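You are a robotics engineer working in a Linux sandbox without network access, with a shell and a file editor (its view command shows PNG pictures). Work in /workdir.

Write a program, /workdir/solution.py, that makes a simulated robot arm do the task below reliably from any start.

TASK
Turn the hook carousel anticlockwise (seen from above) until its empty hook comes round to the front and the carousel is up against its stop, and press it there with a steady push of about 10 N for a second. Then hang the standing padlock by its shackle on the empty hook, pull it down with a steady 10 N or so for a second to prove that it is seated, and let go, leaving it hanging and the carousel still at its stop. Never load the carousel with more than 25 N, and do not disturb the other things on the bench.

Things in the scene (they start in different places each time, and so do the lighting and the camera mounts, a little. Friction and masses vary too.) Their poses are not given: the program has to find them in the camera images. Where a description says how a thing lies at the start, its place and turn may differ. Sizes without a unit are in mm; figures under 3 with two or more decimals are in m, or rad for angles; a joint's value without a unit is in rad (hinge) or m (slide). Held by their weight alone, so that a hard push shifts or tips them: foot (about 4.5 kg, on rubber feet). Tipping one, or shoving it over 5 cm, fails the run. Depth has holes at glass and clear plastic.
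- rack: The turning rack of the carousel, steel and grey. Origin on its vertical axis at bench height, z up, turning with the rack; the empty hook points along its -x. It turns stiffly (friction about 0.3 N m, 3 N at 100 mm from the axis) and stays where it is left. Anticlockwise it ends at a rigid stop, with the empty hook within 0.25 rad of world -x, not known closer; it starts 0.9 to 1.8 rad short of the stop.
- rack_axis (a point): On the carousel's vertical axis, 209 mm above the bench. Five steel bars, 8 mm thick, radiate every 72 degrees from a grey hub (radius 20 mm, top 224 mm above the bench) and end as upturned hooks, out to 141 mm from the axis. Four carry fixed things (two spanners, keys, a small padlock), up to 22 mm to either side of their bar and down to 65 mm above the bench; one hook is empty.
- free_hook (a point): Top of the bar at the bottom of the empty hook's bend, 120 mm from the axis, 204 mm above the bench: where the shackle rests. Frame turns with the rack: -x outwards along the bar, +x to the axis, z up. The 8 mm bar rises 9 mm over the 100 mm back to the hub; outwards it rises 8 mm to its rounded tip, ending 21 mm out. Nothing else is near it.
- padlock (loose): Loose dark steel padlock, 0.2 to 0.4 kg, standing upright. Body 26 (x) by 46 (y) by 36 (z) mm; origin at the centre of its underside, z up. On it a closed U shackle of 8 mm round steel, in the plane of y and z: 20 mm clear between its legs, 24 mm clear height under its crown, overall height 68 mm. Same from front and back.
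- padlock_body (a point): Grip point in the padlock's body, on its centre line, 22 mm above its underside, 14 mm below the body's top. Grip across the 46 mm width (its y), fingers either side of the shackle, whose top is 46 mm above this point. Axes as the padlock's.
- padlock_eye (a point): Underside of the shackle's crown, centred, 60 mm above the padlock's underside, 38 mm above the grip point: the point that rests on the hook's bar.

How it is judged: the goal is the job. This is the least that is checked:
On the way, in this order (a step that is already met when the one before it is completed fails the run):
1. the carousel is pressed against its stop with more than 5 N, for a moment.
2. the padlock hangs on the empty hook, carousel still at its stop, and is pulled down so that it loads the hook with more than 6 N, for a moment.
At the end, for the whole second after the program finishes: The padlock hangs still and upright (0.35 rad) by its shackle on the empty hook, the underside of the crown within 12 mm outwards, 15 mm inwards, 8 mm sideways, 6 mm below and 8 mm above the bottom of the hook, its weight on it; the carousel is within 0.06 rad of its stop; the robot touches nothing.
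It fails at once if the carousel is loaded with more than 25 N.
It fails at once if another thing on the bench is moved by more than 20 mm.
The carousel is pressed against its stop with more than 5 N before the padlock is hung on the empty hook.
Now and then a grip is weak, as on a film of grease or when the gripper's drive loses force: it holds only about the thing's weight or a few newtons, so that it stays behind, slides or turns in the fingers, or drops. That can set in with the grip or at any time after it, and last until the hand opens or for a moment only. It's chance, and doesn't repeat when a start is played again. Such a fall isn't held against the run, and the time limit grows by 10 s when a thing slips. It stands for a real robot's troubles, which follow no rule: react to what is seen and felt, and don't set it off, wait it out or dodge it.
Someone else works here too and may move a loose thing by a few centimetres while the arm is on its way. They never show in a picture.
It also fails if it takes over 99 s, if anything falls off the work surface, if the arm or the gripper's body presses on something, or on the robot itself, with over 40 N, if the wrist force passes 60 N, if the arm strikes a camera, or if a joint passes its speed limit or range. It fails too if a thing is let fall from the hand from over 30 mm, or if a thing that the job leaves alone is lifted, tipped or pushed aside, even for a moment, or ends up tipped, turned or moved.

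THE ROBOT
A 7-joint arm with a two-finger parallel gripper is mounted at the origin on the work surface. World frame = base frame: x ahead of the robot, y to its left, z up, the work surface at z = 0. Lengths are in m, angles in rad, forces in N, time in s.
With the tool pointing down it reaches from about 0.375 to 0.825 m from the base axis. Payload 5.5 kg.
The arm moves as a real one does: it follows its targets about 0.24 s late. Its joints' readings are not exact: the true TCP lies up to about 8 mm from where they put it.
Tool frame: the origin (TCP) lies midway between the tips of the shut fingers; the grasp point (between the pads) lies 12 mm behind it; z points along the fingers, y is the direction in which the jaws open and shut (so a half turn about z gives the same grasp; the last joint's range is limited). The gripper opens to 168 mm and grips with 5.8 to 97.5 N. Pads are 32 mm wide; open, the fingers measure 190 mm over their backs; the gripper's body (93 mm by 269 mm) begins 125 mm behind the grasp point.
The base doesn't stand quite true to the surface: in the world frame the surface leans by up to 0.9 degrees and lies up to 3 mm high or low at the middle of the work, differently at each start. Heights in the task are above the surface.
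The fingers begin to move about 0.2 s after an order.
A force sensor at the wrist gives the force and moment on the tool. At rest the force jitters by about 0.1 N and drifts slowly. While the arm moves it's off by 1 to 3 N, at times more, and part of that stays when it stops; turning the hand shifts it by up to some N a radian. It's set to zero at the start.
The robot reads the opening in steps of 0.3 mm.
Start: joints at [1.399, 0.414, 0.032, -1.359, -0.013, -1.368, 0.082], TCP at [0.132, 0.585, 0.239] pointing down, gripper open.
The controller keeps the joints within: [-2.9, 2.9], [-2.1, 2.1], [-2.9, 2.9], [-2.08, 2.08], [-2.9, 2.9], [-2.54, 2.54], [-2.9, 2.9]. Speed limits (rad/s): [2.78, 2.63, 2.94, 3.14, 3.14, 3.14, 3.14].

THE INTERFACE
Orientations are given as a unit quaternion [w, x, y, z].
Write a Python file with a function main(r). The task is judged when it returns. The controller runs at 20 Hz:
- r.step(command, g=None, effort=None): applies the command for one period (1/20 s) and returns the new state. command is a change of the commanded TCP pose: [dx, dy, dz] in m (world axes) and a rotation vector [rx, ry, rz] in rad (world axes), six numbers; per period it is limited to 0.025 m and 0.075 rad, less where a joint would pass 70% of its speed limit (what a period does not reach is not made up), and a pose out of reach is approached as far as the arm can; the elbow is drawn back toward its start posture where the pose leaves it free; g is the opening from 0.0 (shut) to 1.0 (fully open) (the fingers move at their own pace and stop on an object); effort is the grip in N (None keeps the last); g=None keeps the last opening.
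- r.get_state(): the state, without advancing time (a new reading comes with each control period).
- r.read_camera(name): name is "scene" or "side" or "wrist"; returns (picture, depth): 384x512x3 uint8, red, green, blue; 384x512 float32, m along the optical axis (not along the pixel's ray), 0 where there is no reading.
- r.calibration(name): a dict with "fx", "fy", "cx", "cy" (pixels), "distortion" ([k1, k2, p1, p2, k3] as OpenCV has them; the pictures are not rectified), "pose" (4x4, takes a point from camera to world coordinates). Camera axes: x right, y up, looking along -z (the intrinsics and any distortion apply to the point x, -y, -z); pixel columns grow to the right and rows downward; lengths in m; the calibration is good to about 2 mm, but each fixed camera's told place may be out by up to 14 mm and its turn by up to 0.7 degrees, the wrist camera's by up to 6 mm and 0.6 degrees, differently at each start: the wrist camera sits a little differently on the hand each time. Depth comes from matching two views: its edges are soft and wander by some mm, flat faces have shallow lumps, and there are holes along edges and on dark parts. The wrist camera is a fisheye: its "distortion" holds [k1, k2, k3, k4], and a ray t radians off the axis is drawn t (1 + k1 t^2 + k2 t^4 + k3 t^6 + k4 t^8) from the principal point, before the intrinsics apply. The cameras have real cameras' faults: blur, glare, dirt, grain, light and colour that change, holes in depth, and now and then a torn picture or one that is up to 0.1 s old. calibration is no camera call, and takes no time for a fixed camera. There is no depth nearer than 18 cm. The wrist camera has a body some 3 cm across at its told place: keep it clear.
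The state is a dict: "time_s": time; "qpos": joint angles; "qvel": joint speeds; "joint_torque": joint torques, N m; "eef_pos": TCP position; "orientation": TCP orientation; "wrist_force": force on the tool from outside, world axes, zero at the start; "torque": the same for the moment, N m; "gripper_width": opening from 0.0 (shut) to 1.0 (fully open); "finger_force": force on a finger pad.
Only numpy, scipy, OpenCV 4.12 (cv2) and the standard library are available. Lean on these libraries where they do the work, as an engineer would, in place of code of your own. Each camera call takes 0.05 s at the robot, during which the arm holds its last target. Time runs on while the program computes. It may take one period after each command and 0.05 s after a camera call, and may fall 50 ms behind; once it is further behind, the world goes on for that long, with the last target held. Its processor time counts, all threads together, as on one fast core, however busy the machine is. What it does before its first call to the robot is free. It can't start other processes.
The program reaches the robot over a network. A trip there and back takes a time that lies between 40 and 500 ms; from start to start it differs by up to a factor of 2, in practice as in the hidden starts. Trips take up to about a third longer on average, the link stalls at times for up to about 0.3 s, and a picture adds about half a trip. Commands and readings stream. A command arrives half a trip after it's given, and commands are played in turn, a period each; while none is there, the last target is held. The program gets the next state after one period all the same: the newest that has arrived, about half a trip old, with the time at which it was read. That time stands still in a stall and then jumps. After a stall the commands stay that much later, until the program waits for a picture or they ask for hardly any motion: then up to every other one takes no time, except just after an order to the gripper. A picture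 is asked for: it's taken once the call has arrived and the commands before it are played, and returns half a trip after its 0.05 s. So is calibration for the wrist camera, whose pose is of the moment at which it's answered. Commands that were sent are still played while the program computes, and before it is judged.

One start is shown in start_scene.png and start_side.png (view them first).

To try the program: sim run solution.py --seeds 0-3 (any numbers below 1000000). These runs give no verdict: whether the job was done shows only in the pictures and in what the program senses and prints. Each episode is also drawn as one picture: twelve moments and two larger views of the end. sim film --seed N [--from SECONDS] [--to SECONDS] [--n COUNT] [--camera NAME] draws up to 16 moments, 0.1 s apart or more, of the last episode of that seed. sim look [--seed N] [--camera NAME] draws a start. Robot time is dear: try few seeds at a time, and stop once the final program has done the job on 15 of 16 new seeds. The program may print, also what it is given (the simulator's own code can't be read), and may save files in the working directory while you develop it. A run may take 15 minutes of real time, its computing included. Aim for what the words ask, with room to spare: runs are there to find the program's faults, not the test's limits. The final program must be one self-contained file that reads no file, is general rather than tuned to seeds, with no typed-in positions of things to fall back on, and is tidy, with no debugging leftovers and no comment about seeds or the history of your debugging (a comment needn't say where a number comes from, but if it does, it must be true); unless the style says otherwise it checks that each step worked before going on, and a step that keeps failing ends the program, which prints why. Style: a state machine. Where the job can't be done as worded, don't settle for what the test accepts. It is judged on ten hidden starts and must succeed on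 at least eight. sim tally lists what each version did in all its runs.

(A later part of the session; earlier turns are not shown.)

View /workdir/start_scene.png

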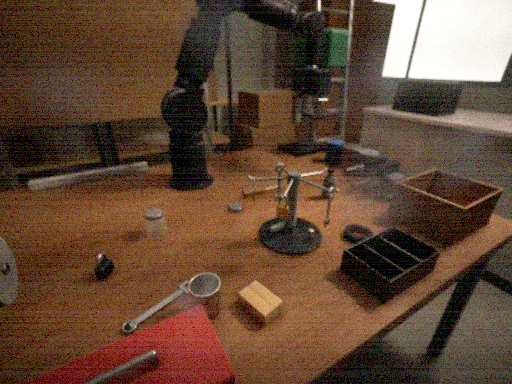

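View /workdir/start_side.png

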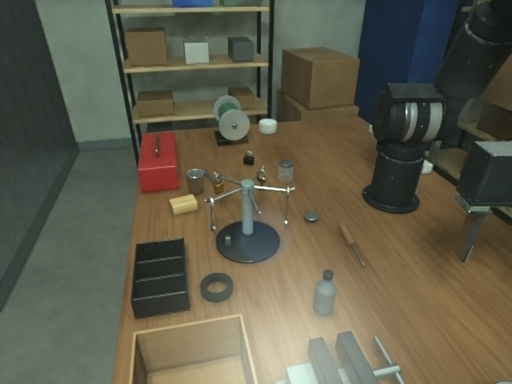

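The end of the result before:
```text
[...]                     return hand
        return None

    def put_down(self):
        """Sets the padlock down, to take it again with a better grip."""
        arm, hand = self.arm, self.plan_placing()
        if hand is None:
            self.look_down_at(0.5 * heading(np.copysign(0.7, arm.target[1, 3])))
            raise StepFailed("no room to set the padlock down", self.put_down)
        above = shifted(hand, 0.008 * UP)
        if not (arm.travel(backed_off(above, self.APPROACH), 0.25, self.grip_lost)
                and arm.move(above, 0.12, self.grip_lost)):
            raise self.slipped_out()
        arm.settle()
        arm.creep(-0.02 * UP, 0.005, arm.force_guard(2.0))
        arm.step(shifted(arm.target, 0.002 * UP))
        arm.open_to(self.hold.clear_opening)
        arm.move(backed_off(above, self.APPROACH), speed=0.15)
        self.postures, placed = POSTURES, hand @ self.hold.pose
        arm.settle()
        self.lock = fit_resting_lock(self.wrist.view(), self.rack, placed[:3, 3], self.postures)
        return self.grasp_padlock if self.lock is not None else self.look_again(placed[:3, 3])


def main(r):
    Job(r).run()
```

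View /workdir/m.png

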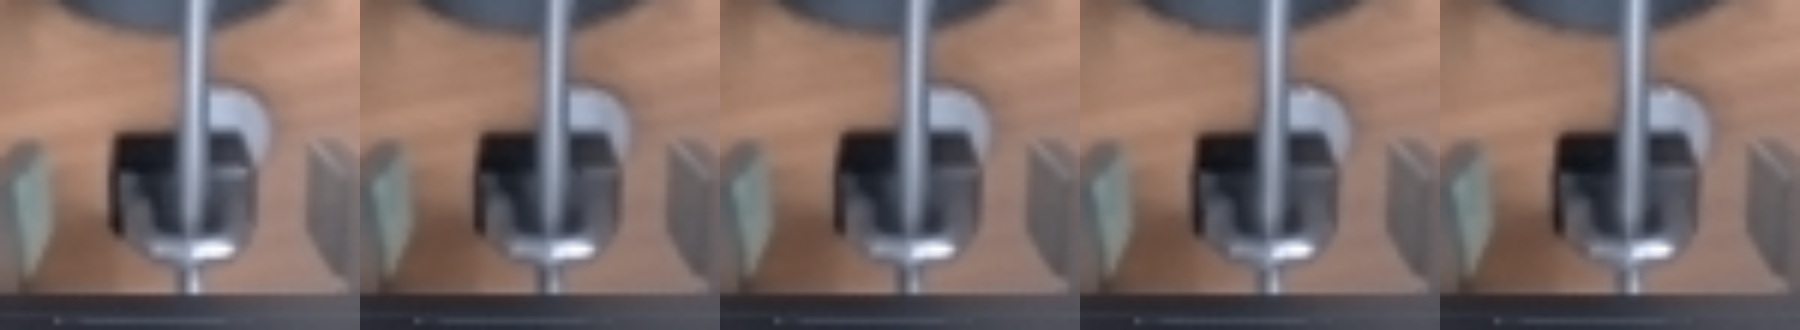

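```bash
cd /workdir; python3 - <<'E'
import re,glob
from plot import *
for f in sorted(glob.glob('data/r_22[01]*.pkl')):
    try:o=load(f)
    except Exception: continue
    a=[i for i,_,s in o['marks'] if s.endswith('turn_to_stop')][0];b=[i for i,_,s in o['marks'] if s.endswith('press_stop')][0]
    print(round(2*o['finger_force'][a:b-8].max(),1),end=' ')
s=open('solution.py').read()
def sub(a,b):
    global s
    assert s.count(a)==1,(a,s.count(a));s=s.replace(a,b)
def rep(a,b,new):
    global s
    i=s.index(a);j=s.index(b,i);s=s[:i]+new+s[j:]
sub("self.finger_push() < 8.5 and","self.finger_push() < 7.0 and")
sub("TIME_LIMIT = 99.0\n","")
sub('''        if TIME_LIMIT - 3.0 < self.arm.time < TIME_LIMIT:
            print("         no time left for a last look")
            return None
''','')
sub("        self.arm.wait(min(2.0, TIME_LIMIT - 2 - self.arm.time))  # for any swing to die down\n","        self.arm.wait(0.5)  # for the last of any swing to die down\n")
sub("(0.152, 0.1565)","(0.151, 0.1565)")
sub('''        self.hold = hold
        if not self.can_hang(hold):
''','''        if hold.moved_from(self.hold) > 0.002:
            self.felt_offset = np.zeros(3)  # a slip, not the aim, explains any earlier touch
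        self.hold = hold
        if not self.can_hang(hold):
''')
rep("    def thread_shackle(self)","    def let_go(self)",'''    def back_out(self, reason):
        """Draws the padlock away from the hook's tip and returns the failure to raise."""
        self.arm.step(shifted(self.arm.target, 0.004 * heading(self.hook)))
        if not self.arm.move(self.holding(self.WAITING), 0.05, self.grip_lost):
            return self.slipped_out()
        return StepFailed(reason, self.aim_at_hook)

    def felt(self):
        """The force of the hook on the padlock."""
        return self.arm.mean("wrist_force", 2) - self.hang_force

    def creep_to(self, place, speed, limit):
        return self.arm.creep(self.holding(place)[:3, 3] - self.arm.target[:3, 3], speed,
                              lambda: np.linalg.norm(self.felt()) > limit or self.grip_lost())

    def thread_shackle(self):
        arm = self.arm
        if not (arm.move(self.holding(self.WAITING), 0.15, self.grip_lost)
                and arm.move(self.holding(self.BEFORE_TIP), 0.05, self.grip_lost)):
            raise self.slipped_out()
        arm.settle()
        self.hang_force = arm.mean("wrist_force")
        hold = fit_held_lock(self.wrist.view(), self.hold, at_hook=True)
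        if hold is not None and hold.moved_from(self.hold) > 0.003:
            raise self.back_out("the padlock has slipped in the fingers")
        if not self.creep_to(self.PAST_TIP, 0.0045, 2.5):
            along, felt = heading(self.hook), self.felt()
            sideways = felt - (felt @ along) * along
            if felt @ along > 0.5:
                self.felt_offset += 0.0025 * sideways / max(np.linalg.norm(sideways), 1.0)
            raise self.back_out("the padlock met the hook's tip")
        if not self.creep_to(self.OVER_SEAT, 0.006, 2.2):
            raise StepFailed("the padlock came down on the hook early", self.let_hang)
        return self.pull_padlock

    def pull_padlock(self):
        """The joints' friction makes backing off slow, so the force is approached from below."""
        arm = self.arm

        def lower(error):
            rate = min(1.1e-4 * error, 0.001) if error > 0 else max(1.5e-3 * min(error + 1.5, 0), -0.01)
            arm.advance(shifted(arm.target, -UP * rate * DT))

        if arm.creep(-0.010 * UP, 0.0013, lambda: self.felt()[2] > 1.5 or self.grip_lost()):
            raise StepFailed("the hook did not take the padlock's weight", self.let_hang)
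        seat = arm.pose[2, 3]
        force = arm.hold_force(lambda: self.felt()[2] - self.weight, PULL_FORCE, 2.0, lower,
                               abort=lambda: arm.pose[2, 3] < seat - 0.0035 or self.grip_lost())
        if force is None:
            raise StepFailed("no steady pull; the grip may be sliding", self.let_hang)
        print(f"         pulled with {force:.1f} N")
        return self.release_padlock

''')
sub('''        guard = arm.force_guard(2.2)
        arm.creep(self.holding(self.OVER_SEAT)[:3, 3] - arm.target[:3, 3], 0.004, guard)
''','''        self.creep_to(self.OVER_SEAT, 0.004, 2.2)
''')
s=s.replace("on_hook=","at_hook=").replace("if on_hook else","if at_hook else")
sub('''    """The padlock between the jaws, wherever it has slid or turned to; None if it is not seen."""''','''    """The padlock between the jaws, wherever it has slid or turned to; None if it is not seen.
    At the hook, the strip where the bar runs is left out."""''')
open('solution.py','w').write(s)
E
cat > patch.py <<'E'
_t=Job.thread_shackle
def thread_shackle(self):
    if not hasattr(self,'did'): self.did=1; self.felt_offset=np.array([0,0,-0.007]); print('INJECT aim error')
    print('offset',self.felt_offset.round(4)); return _t(self)
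Job.thread_shackle=thread_shackle
_f=fit_held_lock
def fit_held_lock(v,e,at_hook=False):
    h=_f(v,e,at_hook);print('held',at_hook,h and round(h.moved_from(e)*1000,1));return h
E
sim run rec.py --seeds 12
```

```text
3.3 3.3 3.2 3.7 3.3 3.3 3.4 3.2 3.3 3.3 3.7 3.3 3.7 seed 12: ran (63.17 s)
  peaks (forces smoothed over 0.04 s; joint_speed as a share of its limit): {'wrist_N': 14.34, 'joint_speed': 0.41}
  printed:
    /workdir/data/r_222098_616.pkl
      0.0 s  calibrate
      0.0 s  locate_carousel
      0.0 s  find_empty_hook
      4.6 s  straddle_bar
      9.7 s  turn_to_stop
     14.7 s  press_stop
             pressed with 11.1 N
     19.6 s  check_stop
     21.1 s  find_padlock
     23.5 s  grasp_padlock
     28.7 s  lift_padlock
    held False 1.0
     30.5 s  carry_padlock
     33.8 s  aim_at_hook
    held False 0.4
     35.0 s  thread_shackle
    INJECT aim error
    offset [ 0.     0.    -0.007]
    held True 0.1
             failed: the padlock met the hook's tip
     41.0 s  aim_at_hook
    held False 0.3
     42.6 s  thread_shackle
    offset [-0.0001 -0.0005 -0.0045]
    held True 0.1
     51.7 s  pull_padlock
             pulled with 8.4 N
     58.2 s  release_padlock
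     59.9 s  check_result
    Done: the padlock hangs on the empty hook, with the carousel at its stop.
seed 12 drawn, picture: /workdir/pics/film_26_12.png
1 run
```

```bash
cd /workdir; python3 plot.py data/r_222098_616.pkl:36:60 data/r_222098_616.pkl:9:21
```

View /workdir/m.png

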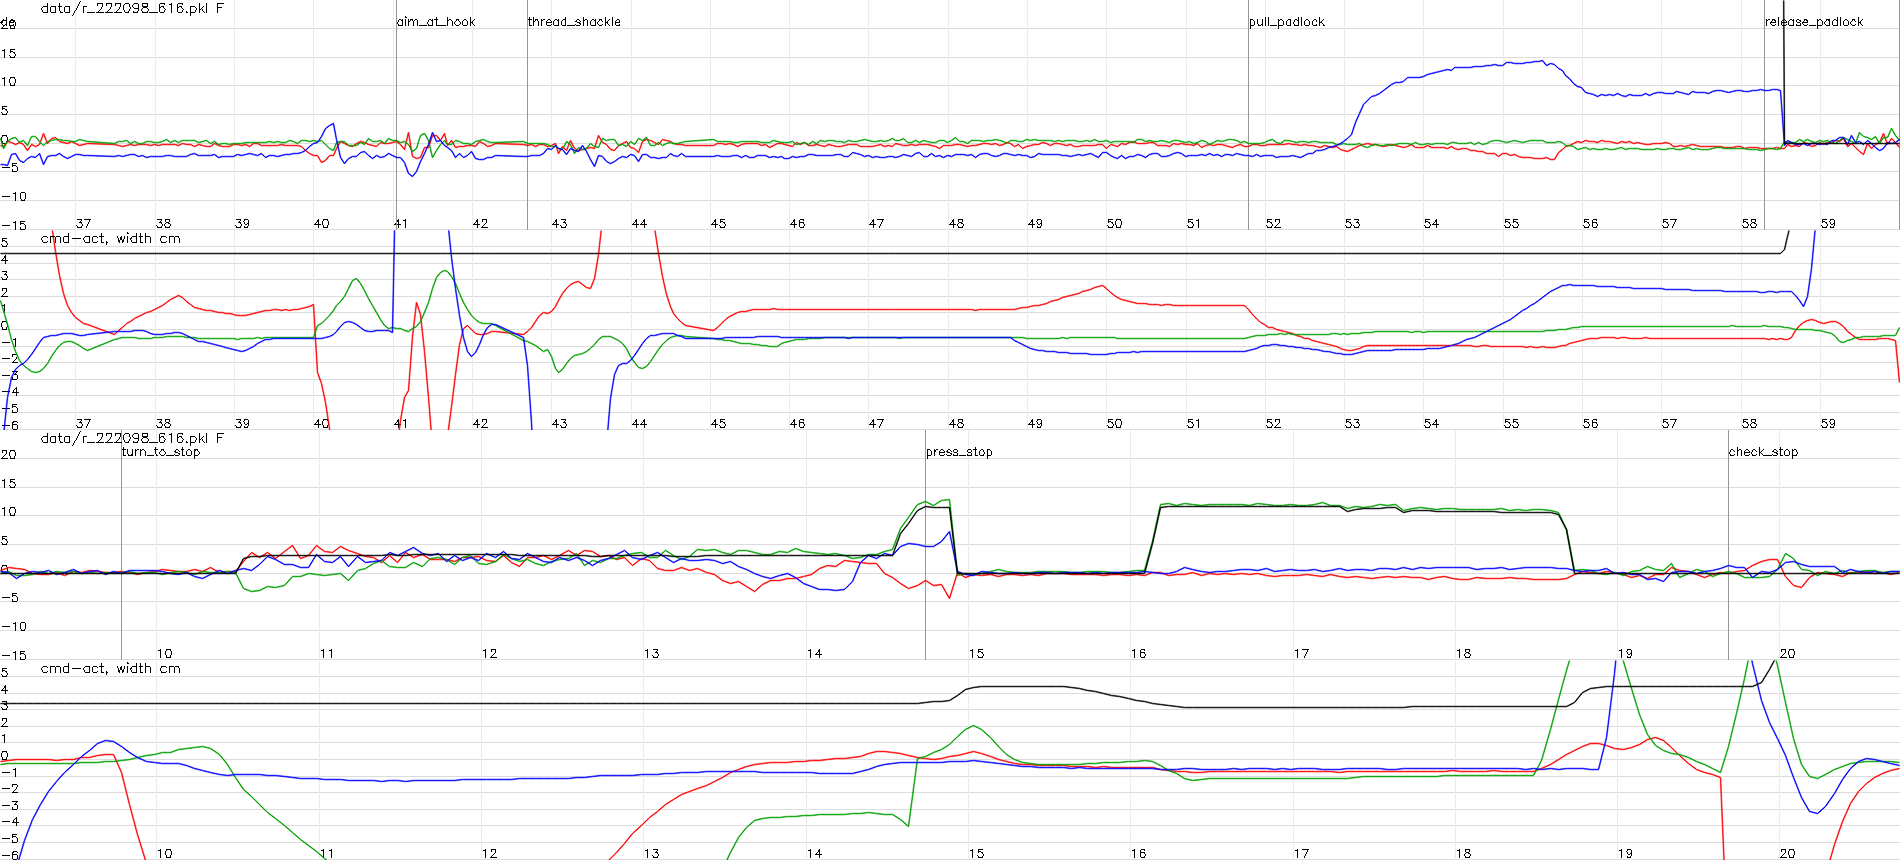

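```bash
cd /workdir; rm patch.py; sim run solution.py --seeds 100-107 > b1.txt; cat > summ.sh <<'E'
grep -v -E " s  (calibrate|locate_carousel|find_empty_hook|straddle_bar|turn_to_stop|press_stop|check_stop|find_padlock|grasp_padlock|lift_padlock|carry_padlock|aim_at_hook|thread_shackle|pull_padlock|release_padlock|check_result)$|printed" $1
E
sh summ.sh b1.txt
```

```text
seed 100: ran (56.2 s)
  peaks (forces smoothed over 0.04 s; joint_speed as a share of its limit): {'wrist_N': 17.22, 'joint_speed': 0.43}
             pressed with 11.3 N
             pulled with 10.2 N
    Done: the padlock hangs on the empty hook, with the carousel at its stop.
seed 101: ran (58.73 s, 0.11 s of it while the program computed)
  peaks (forces smoothed over 0.04 s; joint_speed as a share of its limit): {'wrist_N': 13.81, 'joint_speed': 0.42}
             pressed with 11.3 N
             pulled with 10.3 N
    Done: the padlock hangs on the empty hook, with the carousel at its stop.
seed 102: stopped at 8.72 s: the force at the wrist passed 60 N (8.72 s)
  peaks (forces smoothed over 0.04 s; joint_speed as a share of its limit): {'wrist_N': 63.52, 'joint_speed': 0.44}; upsets: ['foot was moved 26 mm at 8.1 s']
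seed 103: ran (60.13 s)
  peaks (forces smoothed over 0.04 s; joint_speed as a share of its limit): {'wrist_N': 16.6, 'joint_speed': 0.43}; upsets: ['foot was moved 18 mm at 6.7 s']
             failed: the carousel has been moved
             pressed with 11.3 N
             pulled with 9.7 N
    Done: the padlock hangs on the empty hook, with the carousel at its stop.
seed 104: ran (58.55 s)
  peaks (forces smoothed over 0.04 s; joint_speed as a share of its limit): {'wrist_N': 14.93, 'joint_speed': 0.42}
             pressed with 11.5 N
             pulled with 10.1 N
    Done: the padlock hangs on the empty hook, with the carousel at its stop.
seed 105: ran (65.92 s)
  peaks (forces smoothed over 0.04 s; joint_speed as a share of its limit): {'wrist_N': 12.98, 'joint_speed': 0.42}; upsets: ['foot was moved 29 mm at 9.2 s']
             failed: the carousel did not stop near the front
             failed: the carousel has been moved
             pressed with 11.2 N
             pulled with 9.6 N
    Done: the padlock hangs on the empty hook, with the carousel at its stop.
seed 106: ran (57.83 s)
  peaks (forces smoothed over 0.04 s; joint_speed as a share of its limit): {'wrist_N': 12.61, 'joint_speed': 0.42}
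             pressed with 11.6 N
             pulled with 9.5 N
    Done: the padlock hangs on the empty hook, with the carousel at its stop.
seed 107: ran (59.28 s)
  peaks (forces smoothed over 0.04 s; joint_speed as a share of its limit): {'wrist_N': 15.79, 'joint_speed': 0.43}
             pressed with 11.5 N
             pulled with 9.4 N
    Done: the padlock hangs on the empty hook, with the carousel at its stop.
seed 100 drawn, picture: /workdir/pics/film_34_100.png
seed 101 drawn, picture: /workdir/pics/film_34_101.png
seed 102 drawn, picture: /workdir/pics/film_34_102.png
seed 103 drawn, picture: /workdir/pics/film_34_103.png
seed 104 drawn, picture: /workdir/pics/film_34_104.png
seed 105 drawn, picture: /workdir/pics/film_34_105.png
seed 106 drawn, picture: /workdir/pics/film_34_106.png
seed 107 drawn, picture: /workdir/pics/film_34_107.png
8 run
```

```bash
cd /workdir; grep -A12 -E "^seed 10[235]:" b1.txt | cut -c1-170; sim film --seed 102 --from 7.4 --to 8.7 --n 8 --camera side; sim film --seed 105 --from 8.4 --to 10.5 --n 8 --camera side; ls -t pics | head -2
```

```text
seed 102: stopped at 8.72 s: the force at the wrist passed 60 N (8.72 s)
  peaks (forces smoothed over 0.04 s; joint_speed as a share of its limit): {'wrist_N': 63.52, 'joint_speed': 0.44}; upsets: ['foot was moved 26 mm at 8.1 s']
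  printed:
      0.0 s  calibrate
      0.0 s  locate_carousel
      0.0 s  find_empty_hook
      4.8 s  straddle_bar
seed 103: ran (60.13 s)
  peaks (forces smoothed over 0.04 s; joint_speed as a share of its limit): {'wrist_N': 16.6, 'joint_speed': 0.43}; upsets: ['foot was moved 18 mm at 6.7 s']
  printed:
      0.0 s  calibrate
      0.0 s  locate_carousel
      0.0 s  find_empty_hook
      5.0 s  straddle_bar
             failed: the carousel has been moved
      7.2 s  straddle_bar
     11.4 s  turn_to_stop
     17.9 s  press_stop
             pressed with 11.3 N
     22.8 s  check_stop
--
seed 105: ran (65.92 s)
  peaks (forces smoothed over 0.04 s; joint_speed as a share of its limit): {'wrist_N': 12.98, 'joint_speed': 0.42}; upsets: ['foot was moved 29 mm at 9.2 s']
  printed:
      0.0 s  calibrate
      0.0 s  locate_carousel
      0.0 s  find_empty_hook
      4.7 s  straddle_bar
      9.7 s  turn_to_stop
             failed: the carousel did not stop near the front
     13.0 s  straddle_bar
             failed: the carousel has been moved
     15.5 s  straddle_bar
     19.8 s  turn_to_stop
picture: /workdir/pics/part_1_102.png
picture: /workdir/pics/part_2_105.png
part_2_105.png
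part_1_102.png
```

View /workdir/pics/part_1_102.png

View /workdir/pics/part_2_105.png

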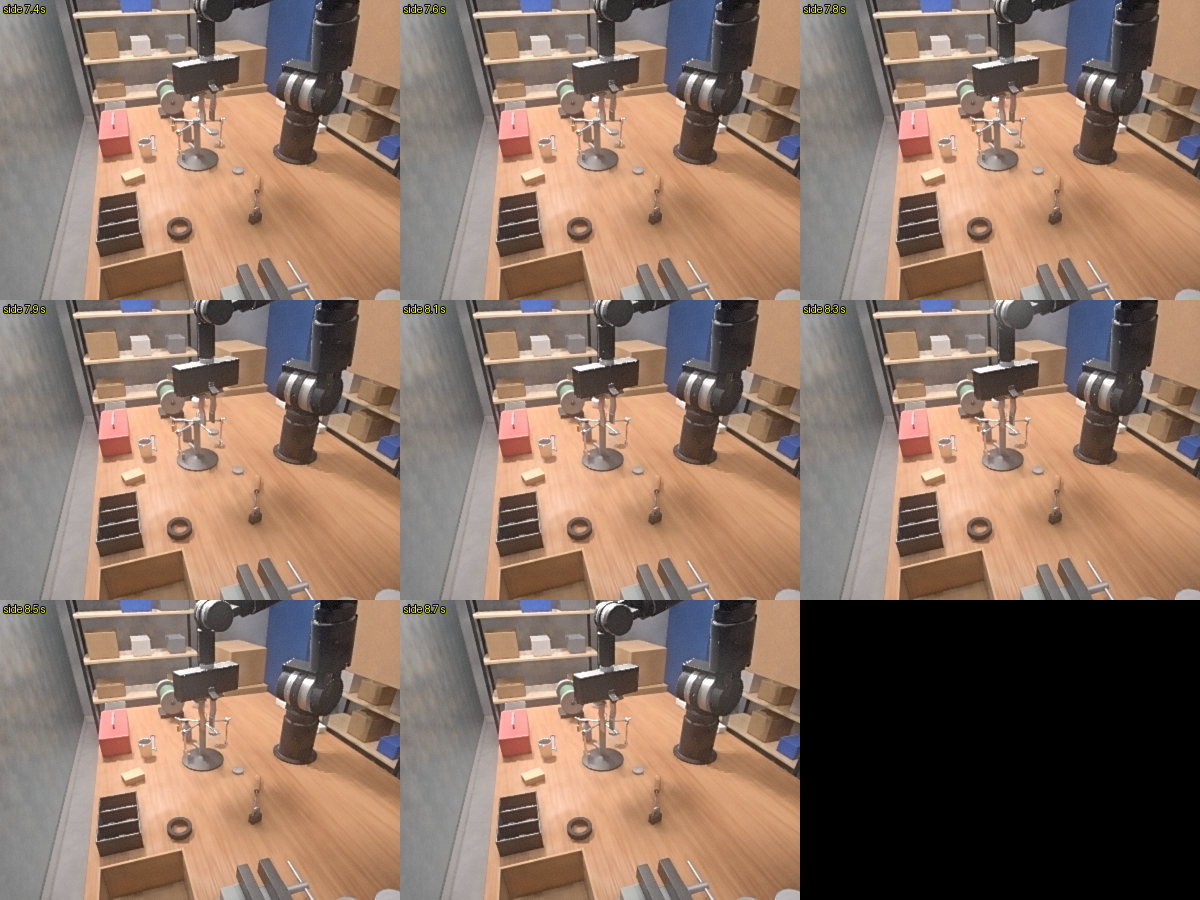

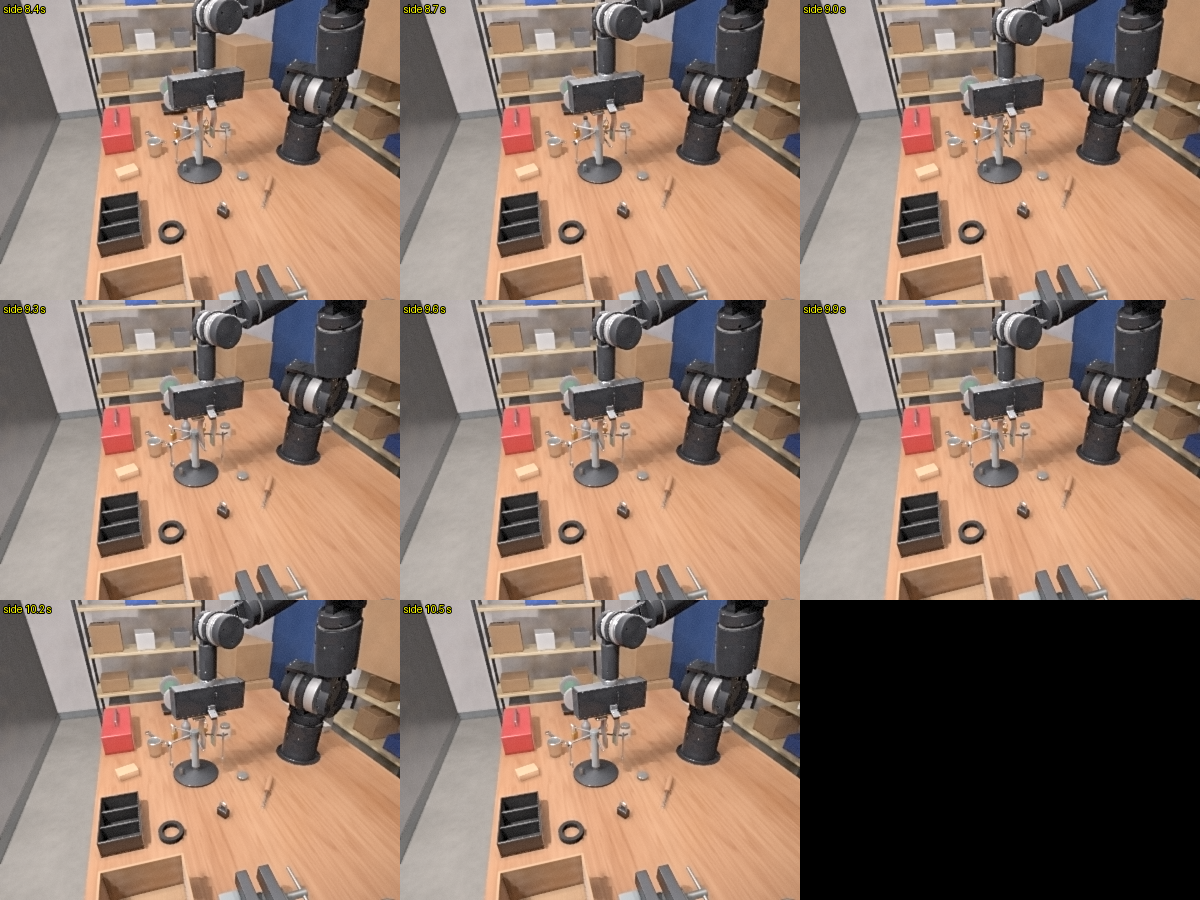

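```bash
cd /workdir; python3 - <<'E'
s=open('solution.py').read()
def sub(a,b):
    global s
    assert s.count(a)==1,(a,s.count(a));s=s.replace(a,b)
def rep(a,b,new):
    global s
    i=s.index(a);j=s.index(b,i);s=s[:i]+new+s[j:]
sub("PUSH_HEIGHT, PUSH_OPENING = 0.186, 0.034","PUSH_HEIGHT, PUSH_OPENING, STRADDLE_OPENING = 0.190, 0.034, 0.110")
rep("    def straddle_bar(self)","    def turn_to_stop",'''    def straddle_bar(self):
        """The fingers go down far apart, to miss the bars even if the carousel has just been moved,
        and close in only after another look."""
        arm = self.arm
        arm.step(opening=self.STRADDLE_OPENING, effort=SOFT_GRIP)
        arm.travel(self.astride(self.hook, 0.235))
        arm.settle()
        if not arm.move(self.astride(self.hook), 0.05, arm.force_guard(6.0)):
            arm.step(shifted(arm.pose, 0.005 * UP))
            raise StepFailed("the fingers met something beside the bar", self.find_empty_hook)
        self.measure_rack(self.find_empty_hook)
        arm.move(self.astride(self.hook), speed=0.08)
        arm.settle()
        arm.open_to(self.PUSH_OPENING)
        return self.turn_to_stop

''')
sub("    near = (view.range_from(guess) < 0.22) & (view.heights > 0.06)\n","    near = (view.range_from(guess) < 0.22) & (view.heights > 0.06) & view.not_fingers()\n")
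rep("    def find_empty_hook(self)","        self.candidates = [c for",'''    def find_empty_hook(self):
        self.arm.step(opening=STROKE)
        view = self.survey(np.pi, self.locate_carousel)
        rack, margin = self.rack, STOP_SPREAD + 0.1
        short = np.pi - rack.angles
        empty = np.flatnonzero((short > -margin) & (short < MOST_SHORT + margin) & rack.empty)
        if len(empty) != 1:
            raise StepFailed("cannot tell which hook is empty", self.find_empty_hook)
        self.hook = rack.angles[empty[0]]
''')
sub("START_SHORT = (0.9, 1.8)","MOST_SHORT = 1.8")
sub('''    loads: np.ndarray   # per hook, how many points show something hanging on it
    seen: np.ndarray    # per hook, whether its end is in view
''','''    empty: np.ndarray   # per hook, whether it is in view with nothing hanging on it
''')
sub("angles, loads, end.sum(axis=1) > 20)","angles, (end.sum(axis=1) > 20) & (loads < 8))")
sub('''"the carousel did not stop near the front", self.straddle_bar)''','''"the carousel did not stop near the front", self.find_empty_hook)''')
sub('''"no steady push on the stop", self.straddle_bar)''','''"no steady push on the stop", self.find_empty_hook)''')
rep("        if abs(self.hook - pressed) > 0.1:","        self.candidates += find_lock",'''        hung = lock_hangs(view, self.rack, self.hook)
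        if abs(self.hook - pressed) > 0.1 or not (hung or self.rack.empty[self.rack.index(self.hook)]):
            raise StepFailed("the empty hook is not where it was pressed", self.find_empty_hook)
        self.stop = self.hook
        if hung:
            return self.regrip_on_hook
''')
rep("        hand = self.grip_pose(self.lock, yaw, lean)\n        opening","        planned = self.lock",'''        hand = self.grip_pose(self.lock, yaw, lean)
        least, obstacles = Hold.of(hand, self.lock, across).clear_opening, self.obstacles(hand[:3, 3])
        # As wide as there is room for, so that the fingers miss the padlock even if it is moved.
        opening = next((wide for wide in (0.15, 0.13, 0.11) if self.room_for(hand, wide, obstacles) > 0.016), least)
        arm.step(opening=opening)
        arm.travel(backed_off(hand, self.APPROACH))
        arm.settle()

''')
sub("self.room_for(hand, opening, self.obstacles(hand[:3, 3])) < 0.005","self.room_for(hand, opening, obstacles) < 0.005")
rep("        guard = arm.force_guard(7.0)\n        arm.move(backed_off(hand, self.APPROACH - 0.015))","    def grip_lost",'''        guard = arm.force_guard(7.0)
        arm.move(backed_off(hand, self.APPROACH - 0.015))
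        if not (arm.move(hand, 0.08, guard) and arm.settle()) or guard():
            arm.move(backed_off(hand, self.APPROACH))
            raise StepFailed("the hand met something on the way down", self.look_again(self.lock[:3, 3]))
        self.hold = Hold.of(hand, self.lock, across)
        seen = fit_held_lock(self.wrist.view(), self.hold)
        if seen is None or seen.moved_from(self.hold) > 0.008:
            arm.move(backed_off(hand, self.APPROACH))
            raise StepFailed("the padlock is not between the fingers", self.look_again(self.lock[:3, 3]))
        self.empty_force = arm.mean("wrist_force")
        arm.clamp()
        return self.lift_padlock

''')
sub('''        end = self.time + 1.2
        while self.state["finger_force"] < FIRM_GRIP / 2 and self.time < end:
            self.step(shifted(self.target, 0.0001 * UP))''','''        end = self.time + 1.8
        while self.state["finger_force"] < FIRM_GRIP / 2 and self.time < end:
            self.step(shifted(self.target, 0.00006 * UP))''')
open('solution.py','w').write(s)
E
cat > patch.py <<'E'
_f=fit_held_lock
def fit_held_lock(v,e,at_hook=False):
    h=_f(v,e,at_hook);print('held',at_hook,h and round(h.moved_from(e)*1000,1));return h
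_m=Job.measure_rack
def measure_rack(self,r):
    v=_m(self,r);print('rack',self.rack.base.round(4),self.hook,self.rack.empty);return v
Job.measure_rack=measure_rack
E
sim run rec.py --seeds 102; sim run rec.py --seeds 105
```

```text
seed 102: ran (61.97 s, 0.11 s of it while the program computed)
  peaks (forces smoothed over 0.04 s; joint_speed as a share of its limit): {'wrist_N': 13.31, 'joint_speed': 0.44}; upsets: ['foot was moved 26 mm at 7.6 s']
  printed:
    /workdir/data/r_222387_470.pkl
      0.0 s  calibrate
      0.0 s  locate_carousel
      0.0 s  find_empty_hook
    rack [ 0.4981 -0.0893  0.0012] None [False  True False False False]
      4.9 s  straddle_bar
    rack [ 4.743e-01 -8.100e-02  2.000e-04] 1.862564839436541 [False False False False False]
     11.4 s  turn_to_stop
     16.3 s  press_stop
             pressed with 11.0 N
     21.0 s  check_stop
    rack [ 0.4738 -0.0808  0.0016] 3.0437625573663585 [False False  True False False]
     22.4 s  find_padlock
     24.9 s  grasp_padlock
    held False 0.9
     32.3 s  lift_padlock
    held False 2.4
     34.2 s  carry_padlock
     38.1 s  aim_at_hook
    rack [ 0.4734 -0.0811  0.0016] 3.0410160159853272 [False False  True False False]
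    held False 0.2
     38.9 s  thread_shackle
    held True 0.3
     48.8 s  pull_padlock
             pulled with 10.2 N
     56.7 s  release_padlock
     58.5 s  check_result
    rack [ 0.4737 -0.0809  0.0014] 3.04208885123254 [False False False False False]
    Done: the padlock hangs on the empty hook, with the carousel at its stop.
seed 102 drawn, picture: /workdir/pics/film_35_102.png
1 run
seed 105: ran (72.45 s)
  peaks (forces smoothed over 0.04 s; joint_speed as a share of its limit): {'wrist_N': 11.92, 'joint_speed': 0.42}; upsets: ['foot was moved 29 mm at 14.2 s']
  printed:
    /workdir/data/r_222485_172.pkl
      0.0 s  calibrate
      0.0 s  locate_carousel
      0.0 s  find_empty_hook
    rack [0.5231 0.0065 0.0067] None [False  True False False False]
      4.7 s  straddle_bar
    rack [0.5244 0.0056 0.0053] 1.7123461779587779 [False False False False False]
     10.6 s  turn_to_stop
             failed: the carousel did not stop near the front
     21.3 s  find_empty_hook
    rack [0.5453 0.0261 0.007 ] 4.154943513842628 [False False  True False False]
     23.1 s  straddle_bar
    rack [0.5461 0.0259 0.0056] 2.8991616202249815 [False False False False False]
     28.0 s  turn_to_stop
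     31.2 s  press_stop
             pressed with 11.1 N
     36.5 s  check_stop
    rack [0.5452 0.0254 0.007 ] 3.1688537841258726 [False False False  True False]
     38.0 s  find_padlock
     40.3 s  grasp_padlock
    held False 0.9
     45.9 s  lift_padlock
    held False 3.6
     47.7 s  carry_padlock
     50.7 s  aim_at_hook
    rack [0.5454 0.0261 0.0066] 3.1656048392300353 [False False False  True False]
    held False 0.2
     52.0 s  thread_shackle
    held True 0.2
     61.1 s  pull_padlock
             pulled with 9.4 N
     67.5 s  release_padlock
     69.2 s  check_result
    rack [0.5454 0.0251 0.0071] 3.1683393592951714 [False False False False False]
    Done: the padlock hangs on the empty hook, with the carousel at its stop.
seed 105 drawn, picture: /workdir/pics/film_36_105.png
1 run
```

```bash
cd /workdir; python3 - <<'E'
from plot import *
np.set_printoptions(suppress=True,linewidth=150,precision=3)
for f,t0,c in (('data/r_221209_162.pkl',6.1,[.6136,-.045,.004]),('data/r_221406_162.pkl',6.2,[.6136,-.045,.004]),('data/r_222387_470.pkl',7.6,[.4981,-.0893,.0012]),('data/r_222485_172.pkl',14.2,[.5231,.0065,.0067])):
    o=load(f);t=o['time_s'];d=o['eef_pos']-c;print(f)
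    for dt in(-3,-1,-.3,0,.3):
        i=np.searchsorted(t,t0+dt);print(' ',dt,d[i],np.linalg.norm(d[i]).round(3),round(2*o['finger_force'][i],1))
E
python3 plot.py data/r_222485_172.pkl:8:24 data/r_222387_470.pkl:4:22
```

View /workdir/m.png

```text
data/r_221209_162.pkl
  -3 [-0.216  0.104  0.263] 0.356 0.0
  -1 [-0.158 -0.009  0.261] 0.306 0.0
  -0.3 [-0.103  0.016  0.263] 0.283 0.0
  0 [-0.066  0.036  0.263] 0.273 0.0
  0.3 [-0.028  0.056  0.263] 0.271 0.0
data/r_221406_162.pkl
  -3 [-0.208  0.092  0.263] 0.347 0.0
  -1 [-0.158 -0.004  0.261] 0.305 0.0
  -0.3 [-0.097  0.023  0.263] 0.281 0.0
  0 [-0.06   0.042  0.263] 0.273 0.0
  0.3 [-0.022  0.061  0.263] 0.271 0.0
data/r_222387_470.pkl
  -3 [-0.157 -0.016  0.264] 0.308 0.0
  -1 [-0.032  0.087  0.259] 0.275 0.0
  -0.3 [-0.027  0.092  0.235] 0.253 0.0
  0 [-0.027  0.091  0.233] 0.251 0.0
  0.3 [-0.027  0.091  0.222] 0.242 0.0
data/r_222485_172.pkl
  -3 [-0.023  0.091  0.189] 0.211 0.0
  -1 [-0.086  0.04   0.189] 0.211 3.1
  -0.3 [-0.093  0.015  0.189] 0.211 3.0
  0 [-0.094  0.009  0.189] 0.211 0.0
  0.3 [-0.094  0.005  0.189] 0.211 0.0
```

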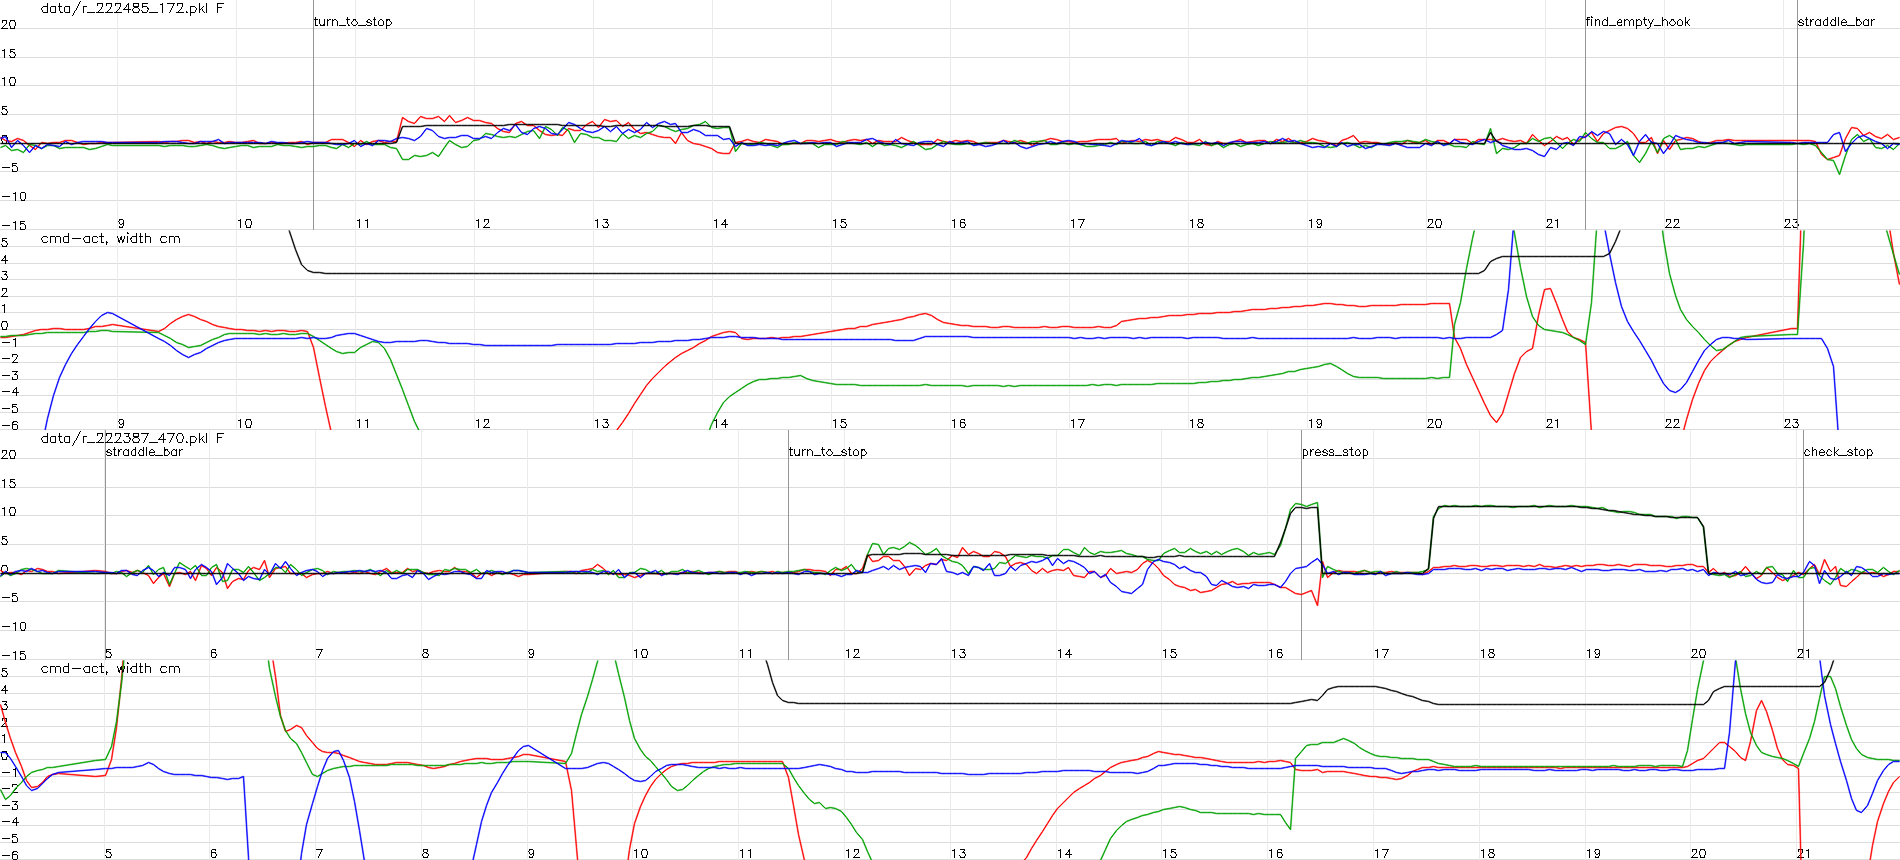

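```bash
cd /workdir; rm -f patch.py; python3 - <<'E'
s=open('solution.py').read()
def sub(a,b):
    global s
    assert s.count(a)==1,(a,s.count(a));s=s.replace(a,b)
def rep(a,b,new):
    global s
    i=s.index(a);j=s.index(b,i);s=s[:i]+new+s[j:]
rep("        while self.finger_push() < 7.0","        reached = bearing",'''        contact_due = arm.time + 1.5
        while self.finger_push() < 7.0 and not guard() and angle < np.pi + STOP_SPREAD + 0.2:
            if self.finger_push() > 1.0:
                contact_due = arm.time + 0.6
            elif arm.time > contact_due:
                arm.move(at_height(arm.target, TRAVEL_HEIGHT), speed=0.15)
                raise StepFailed("the finger has lost the bar", self.find_empty_hook)
            rate = min(rate + 0.06, np.interp(np.pi - STOP_SPREAD - angle, [0, 0.2], [0.11, 0.5]))
            angle += rate * DT
            arm.advance(self.astride(angle, ahead=gap))
''')
sub('''    def felt(self):''','''    def withdraw(self, reason):
        """The same from past the tip. A padlock that rests or catches on the hook is left there."""
        if self.felt()[2] > 1.0 or not self.creep_to(self.PAST_TIP, 0.008, 6.0):
            return StepFailed(reason, self.let_hang)
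        return self.back_out(reason)

    def felt(self):''')
sub('''raise StepFailed("the padlock came down on the hook early", self.let_hang)''','''raise self.withdraw("the padlock touched the hook early")''')
sub('''raise StepFailed("the hook did not take the padlock's weight", self.let_hang)''','''raise self.withdraw("the hook did not take the padlock's weight")''')
open('solution.py','w').write(s)
E
python3 -c "import solution"; sim run solution.py --seeds 200-207 > b2.txt; sh summ.sh b2.txt
```

```text
seed 200: ran (58.16 s)
  peaks (forces smoothed over 0.04 s; joint_speed as a share of its limit): {'wrist_N': 12.15, 'joint_speed': 0.4}
             pressed with 11.1 N
             pulled with 10.0 N
    Done: the padlock hangs on the empty hook, with the carousel at its stop.
seed 201: ran (57.3 s)
  peaks (forces smoothed over 0.04 s; joint_speed as a share of its limit): {'wrist_N': 14.29, 'joint_speed': 0.42}
             pressed with 11.3 N
             pulled with 9.8 N
    Done: the padlock hangs on the empty hook, with the carousel at its stop.
seed 202: ran (62.8 s)
  peaks (forces smoothed over 0.04 s; joint_speed as a share of its limit): {'wrist_N': 16.2, 'joint_speed': 0.43}
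             pressed with 9.7 N
             pulled with 10.1 N
    Done: the padlock hangs on the empty hook, with the carousel at its stop.
seed 203: ran (58.15 s)
  peaks (forces smoothed over 0.04 s; joint_speed as a share of its limit): {'wrist_N': 11.6, 'joint_speed': 0.4}
             pressed with 11.2 N
             pulled with 9.7 N
    Done: the padlock hangs on the empty hook, with the carousel at its stop.
seed 204: ran (60.23 s)
  peaks (forces smoothed over 0.04 s; joint_speed as a share of its limit): {'wrist_N': 11.79, 'joint_speed': 0.43}
             pressed with 11.3 N
             pulled with 9.6 N
    Done: the padlock hangs on the empty hook, with the carousel at its stop.
seed 205: ran (79.81 s, 0.05 s of it while the program computed)
  peaks (forces smoothed over 0.04 s; joint_speed as a share of its limit): {'wrist_N': 19.5, 'joint_speed': 0.44}; upsets: ['foot was moved 21 mm at 8.7 s']
             pressed with 11.3 N
     33.7 s  put_down
             pulled with 9.8 N
    Done: the padlock hangs on the empty hook, with the carousel at its stop.
seed 206: ran (58.28 s)
  peaks (forces smoothed over 0.04 s; joint_speed as a share of its limit): {'wrist_N': 12.91, 'joint_speed': 0.43}
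             pressed with 11.4 N
             pulled with 9.5 N
    Done: the padlock hangs on the empty hook, with the carousel at its stop.
seed 207: ran (80.84 s)
  peaks (forces smoothed over 0.04 s; joint_speed as a share of its limit): {'wrist_N': 11.71, 'joint_speed': 0.43}; upsets: ['foot was moved 16 mm at 6.0 s']
             pressed with 10.0 N
             failed: no steady pull; the grip may be sliding
     60.4 s  let_hang
     63.7 s  regrip_on_hook
             pulled with 10.4 N
    Done: the padlock hangs on the empty hook, with the carousel at its stop.
seed 200 drawn, picture: /workdir/pics/film_44_200.png
seed 201 drawn, picture: /workdir/pics/film_44_201.png
seed 202 drawn, picture: /workdir/pics/film_44_202.png
seed 203 drawn, picture: /workdir/pics/film_44_203.png
seed 204 drawn, picture: /workdir/pics/film_44_204.png
seed 205 drawn, picture: /workdir/pics/film_44_205.png
seed 206 drawn, picture: /workdir/pics/film_44_206.png
seed 207 drawn, picture: /workdir/pics/film_44_207.png
8 run
```

```bash
cd /workdir && ls && cat summ.sh && md5sum solution.py && sim run solution.py --seeds 208-211 > b3.txt; sh summ.sh b3.txt
```

View /workdir/pics/film_44_205.png

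```text
an1.py
an2.py
an3.py
an4.py
an5.py
b1.txt
b2.txt
cap0.py
cap1.py
data
exp2.py
kin.py
m.png
m2.png
off1.py
off2.py
off3.py
off4.py
off5.py
pics
plot.py
rec.py
replay.py
solution.py
st13.pkl
st14.pkl
start_scene.png
start_side.png
summ.sh
t1.py
t2.py
t3.py
t4.py
v2.py
v3.py
viz.py
grep -v -E " s  (calibrate|locate_carousel|find_empty_hook|straddle_bar|turn_to_stop|press_stop|check_stop|find_padlock|grasp_padlock|lift_padlock|carry_padlock|aim_at_hook|thread_shackle|pull_padlock|release_padlock|check_result)$|printed" $1
3ee2cb05ca07aefea52cec7ae41ba4cc  solution.py
seed 208: ran (57.65 s)
  peaks (forces smoothed over 0.04 s; joint_speed as a share of its limit): {'wrist_N': 13.8, 'joint_speed': 0.44}
             pressed with 11.3 N
             pulled with 9.7 N
    Done: the padlock hangs on the empty hook, with the carousel at its stop.
seed 209: ran (66.32 s)
  peaks (forces smoothed over 0.04 s; joint_speed as a share of its limit): {'wrist_N': 12.23, 'joint_speed': 0.41}
             pressed with 11.3 N
             pulled with 11.6 N
    Done: the padlock hangs on the empty hook, with the carousel at its stop.
seed 210: ran (69.7 s)
  peaks (forces smoothed over 0.04 s; joint_speed as a share of its limit): {'wrist_N': 13.65, 'joint_speed': 0.42}; upsets: ['foot was moved 23 mm at 9.1 s']
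             pressed with 9.5 N
             pulled with 9.9 N
    Done: the padlock hangs on the empty hook, with the carousel at its stop.
seed 211: ran (61.7 s)
  peaks (forces smoothed over 0.04 s; joint_speed as a share of its limit): {'wrist_N': 13.4, 'joint_speed': 0.41}; upsets: ['foot was moved 22 mm at 8.8 s']
             pressed with 11.2 N
             pulled with 9.9 N
    Done: the padlock hangs on the empty hook, with the carousel at its stop.
seed 208 drawn, picture: /workdir/pics/film_48_208.png
seed 209 drawn, picture: /workdir/pics/film_48_209.png
seed 210 drawn, picture: /workdir/pics/film_48_210.png
seed 211 drawn, picture: /workdir/pics/film_48_211.png
4 run
```

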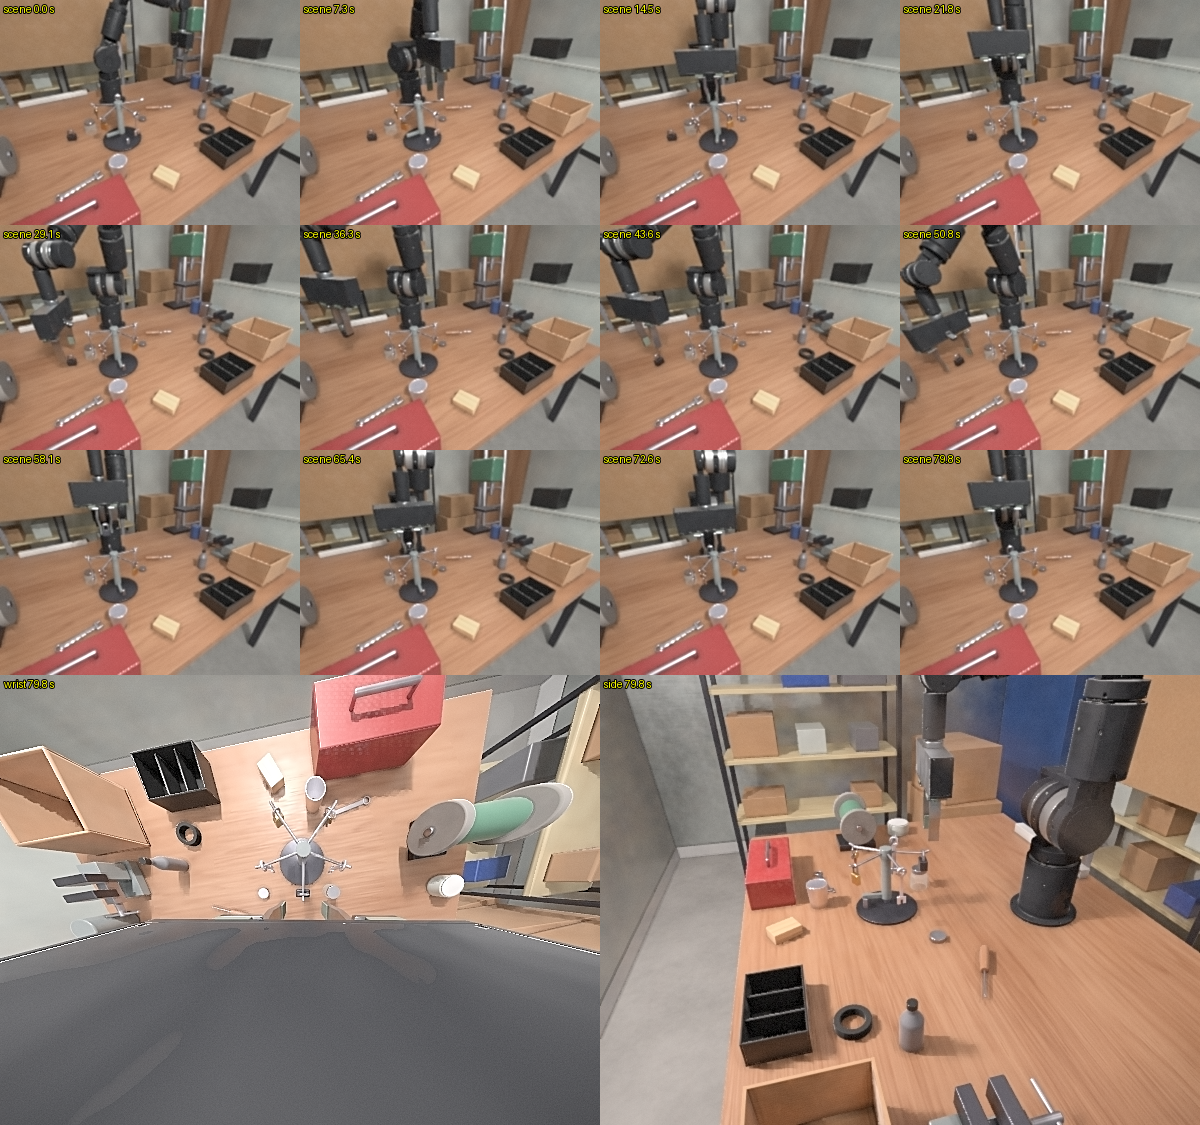

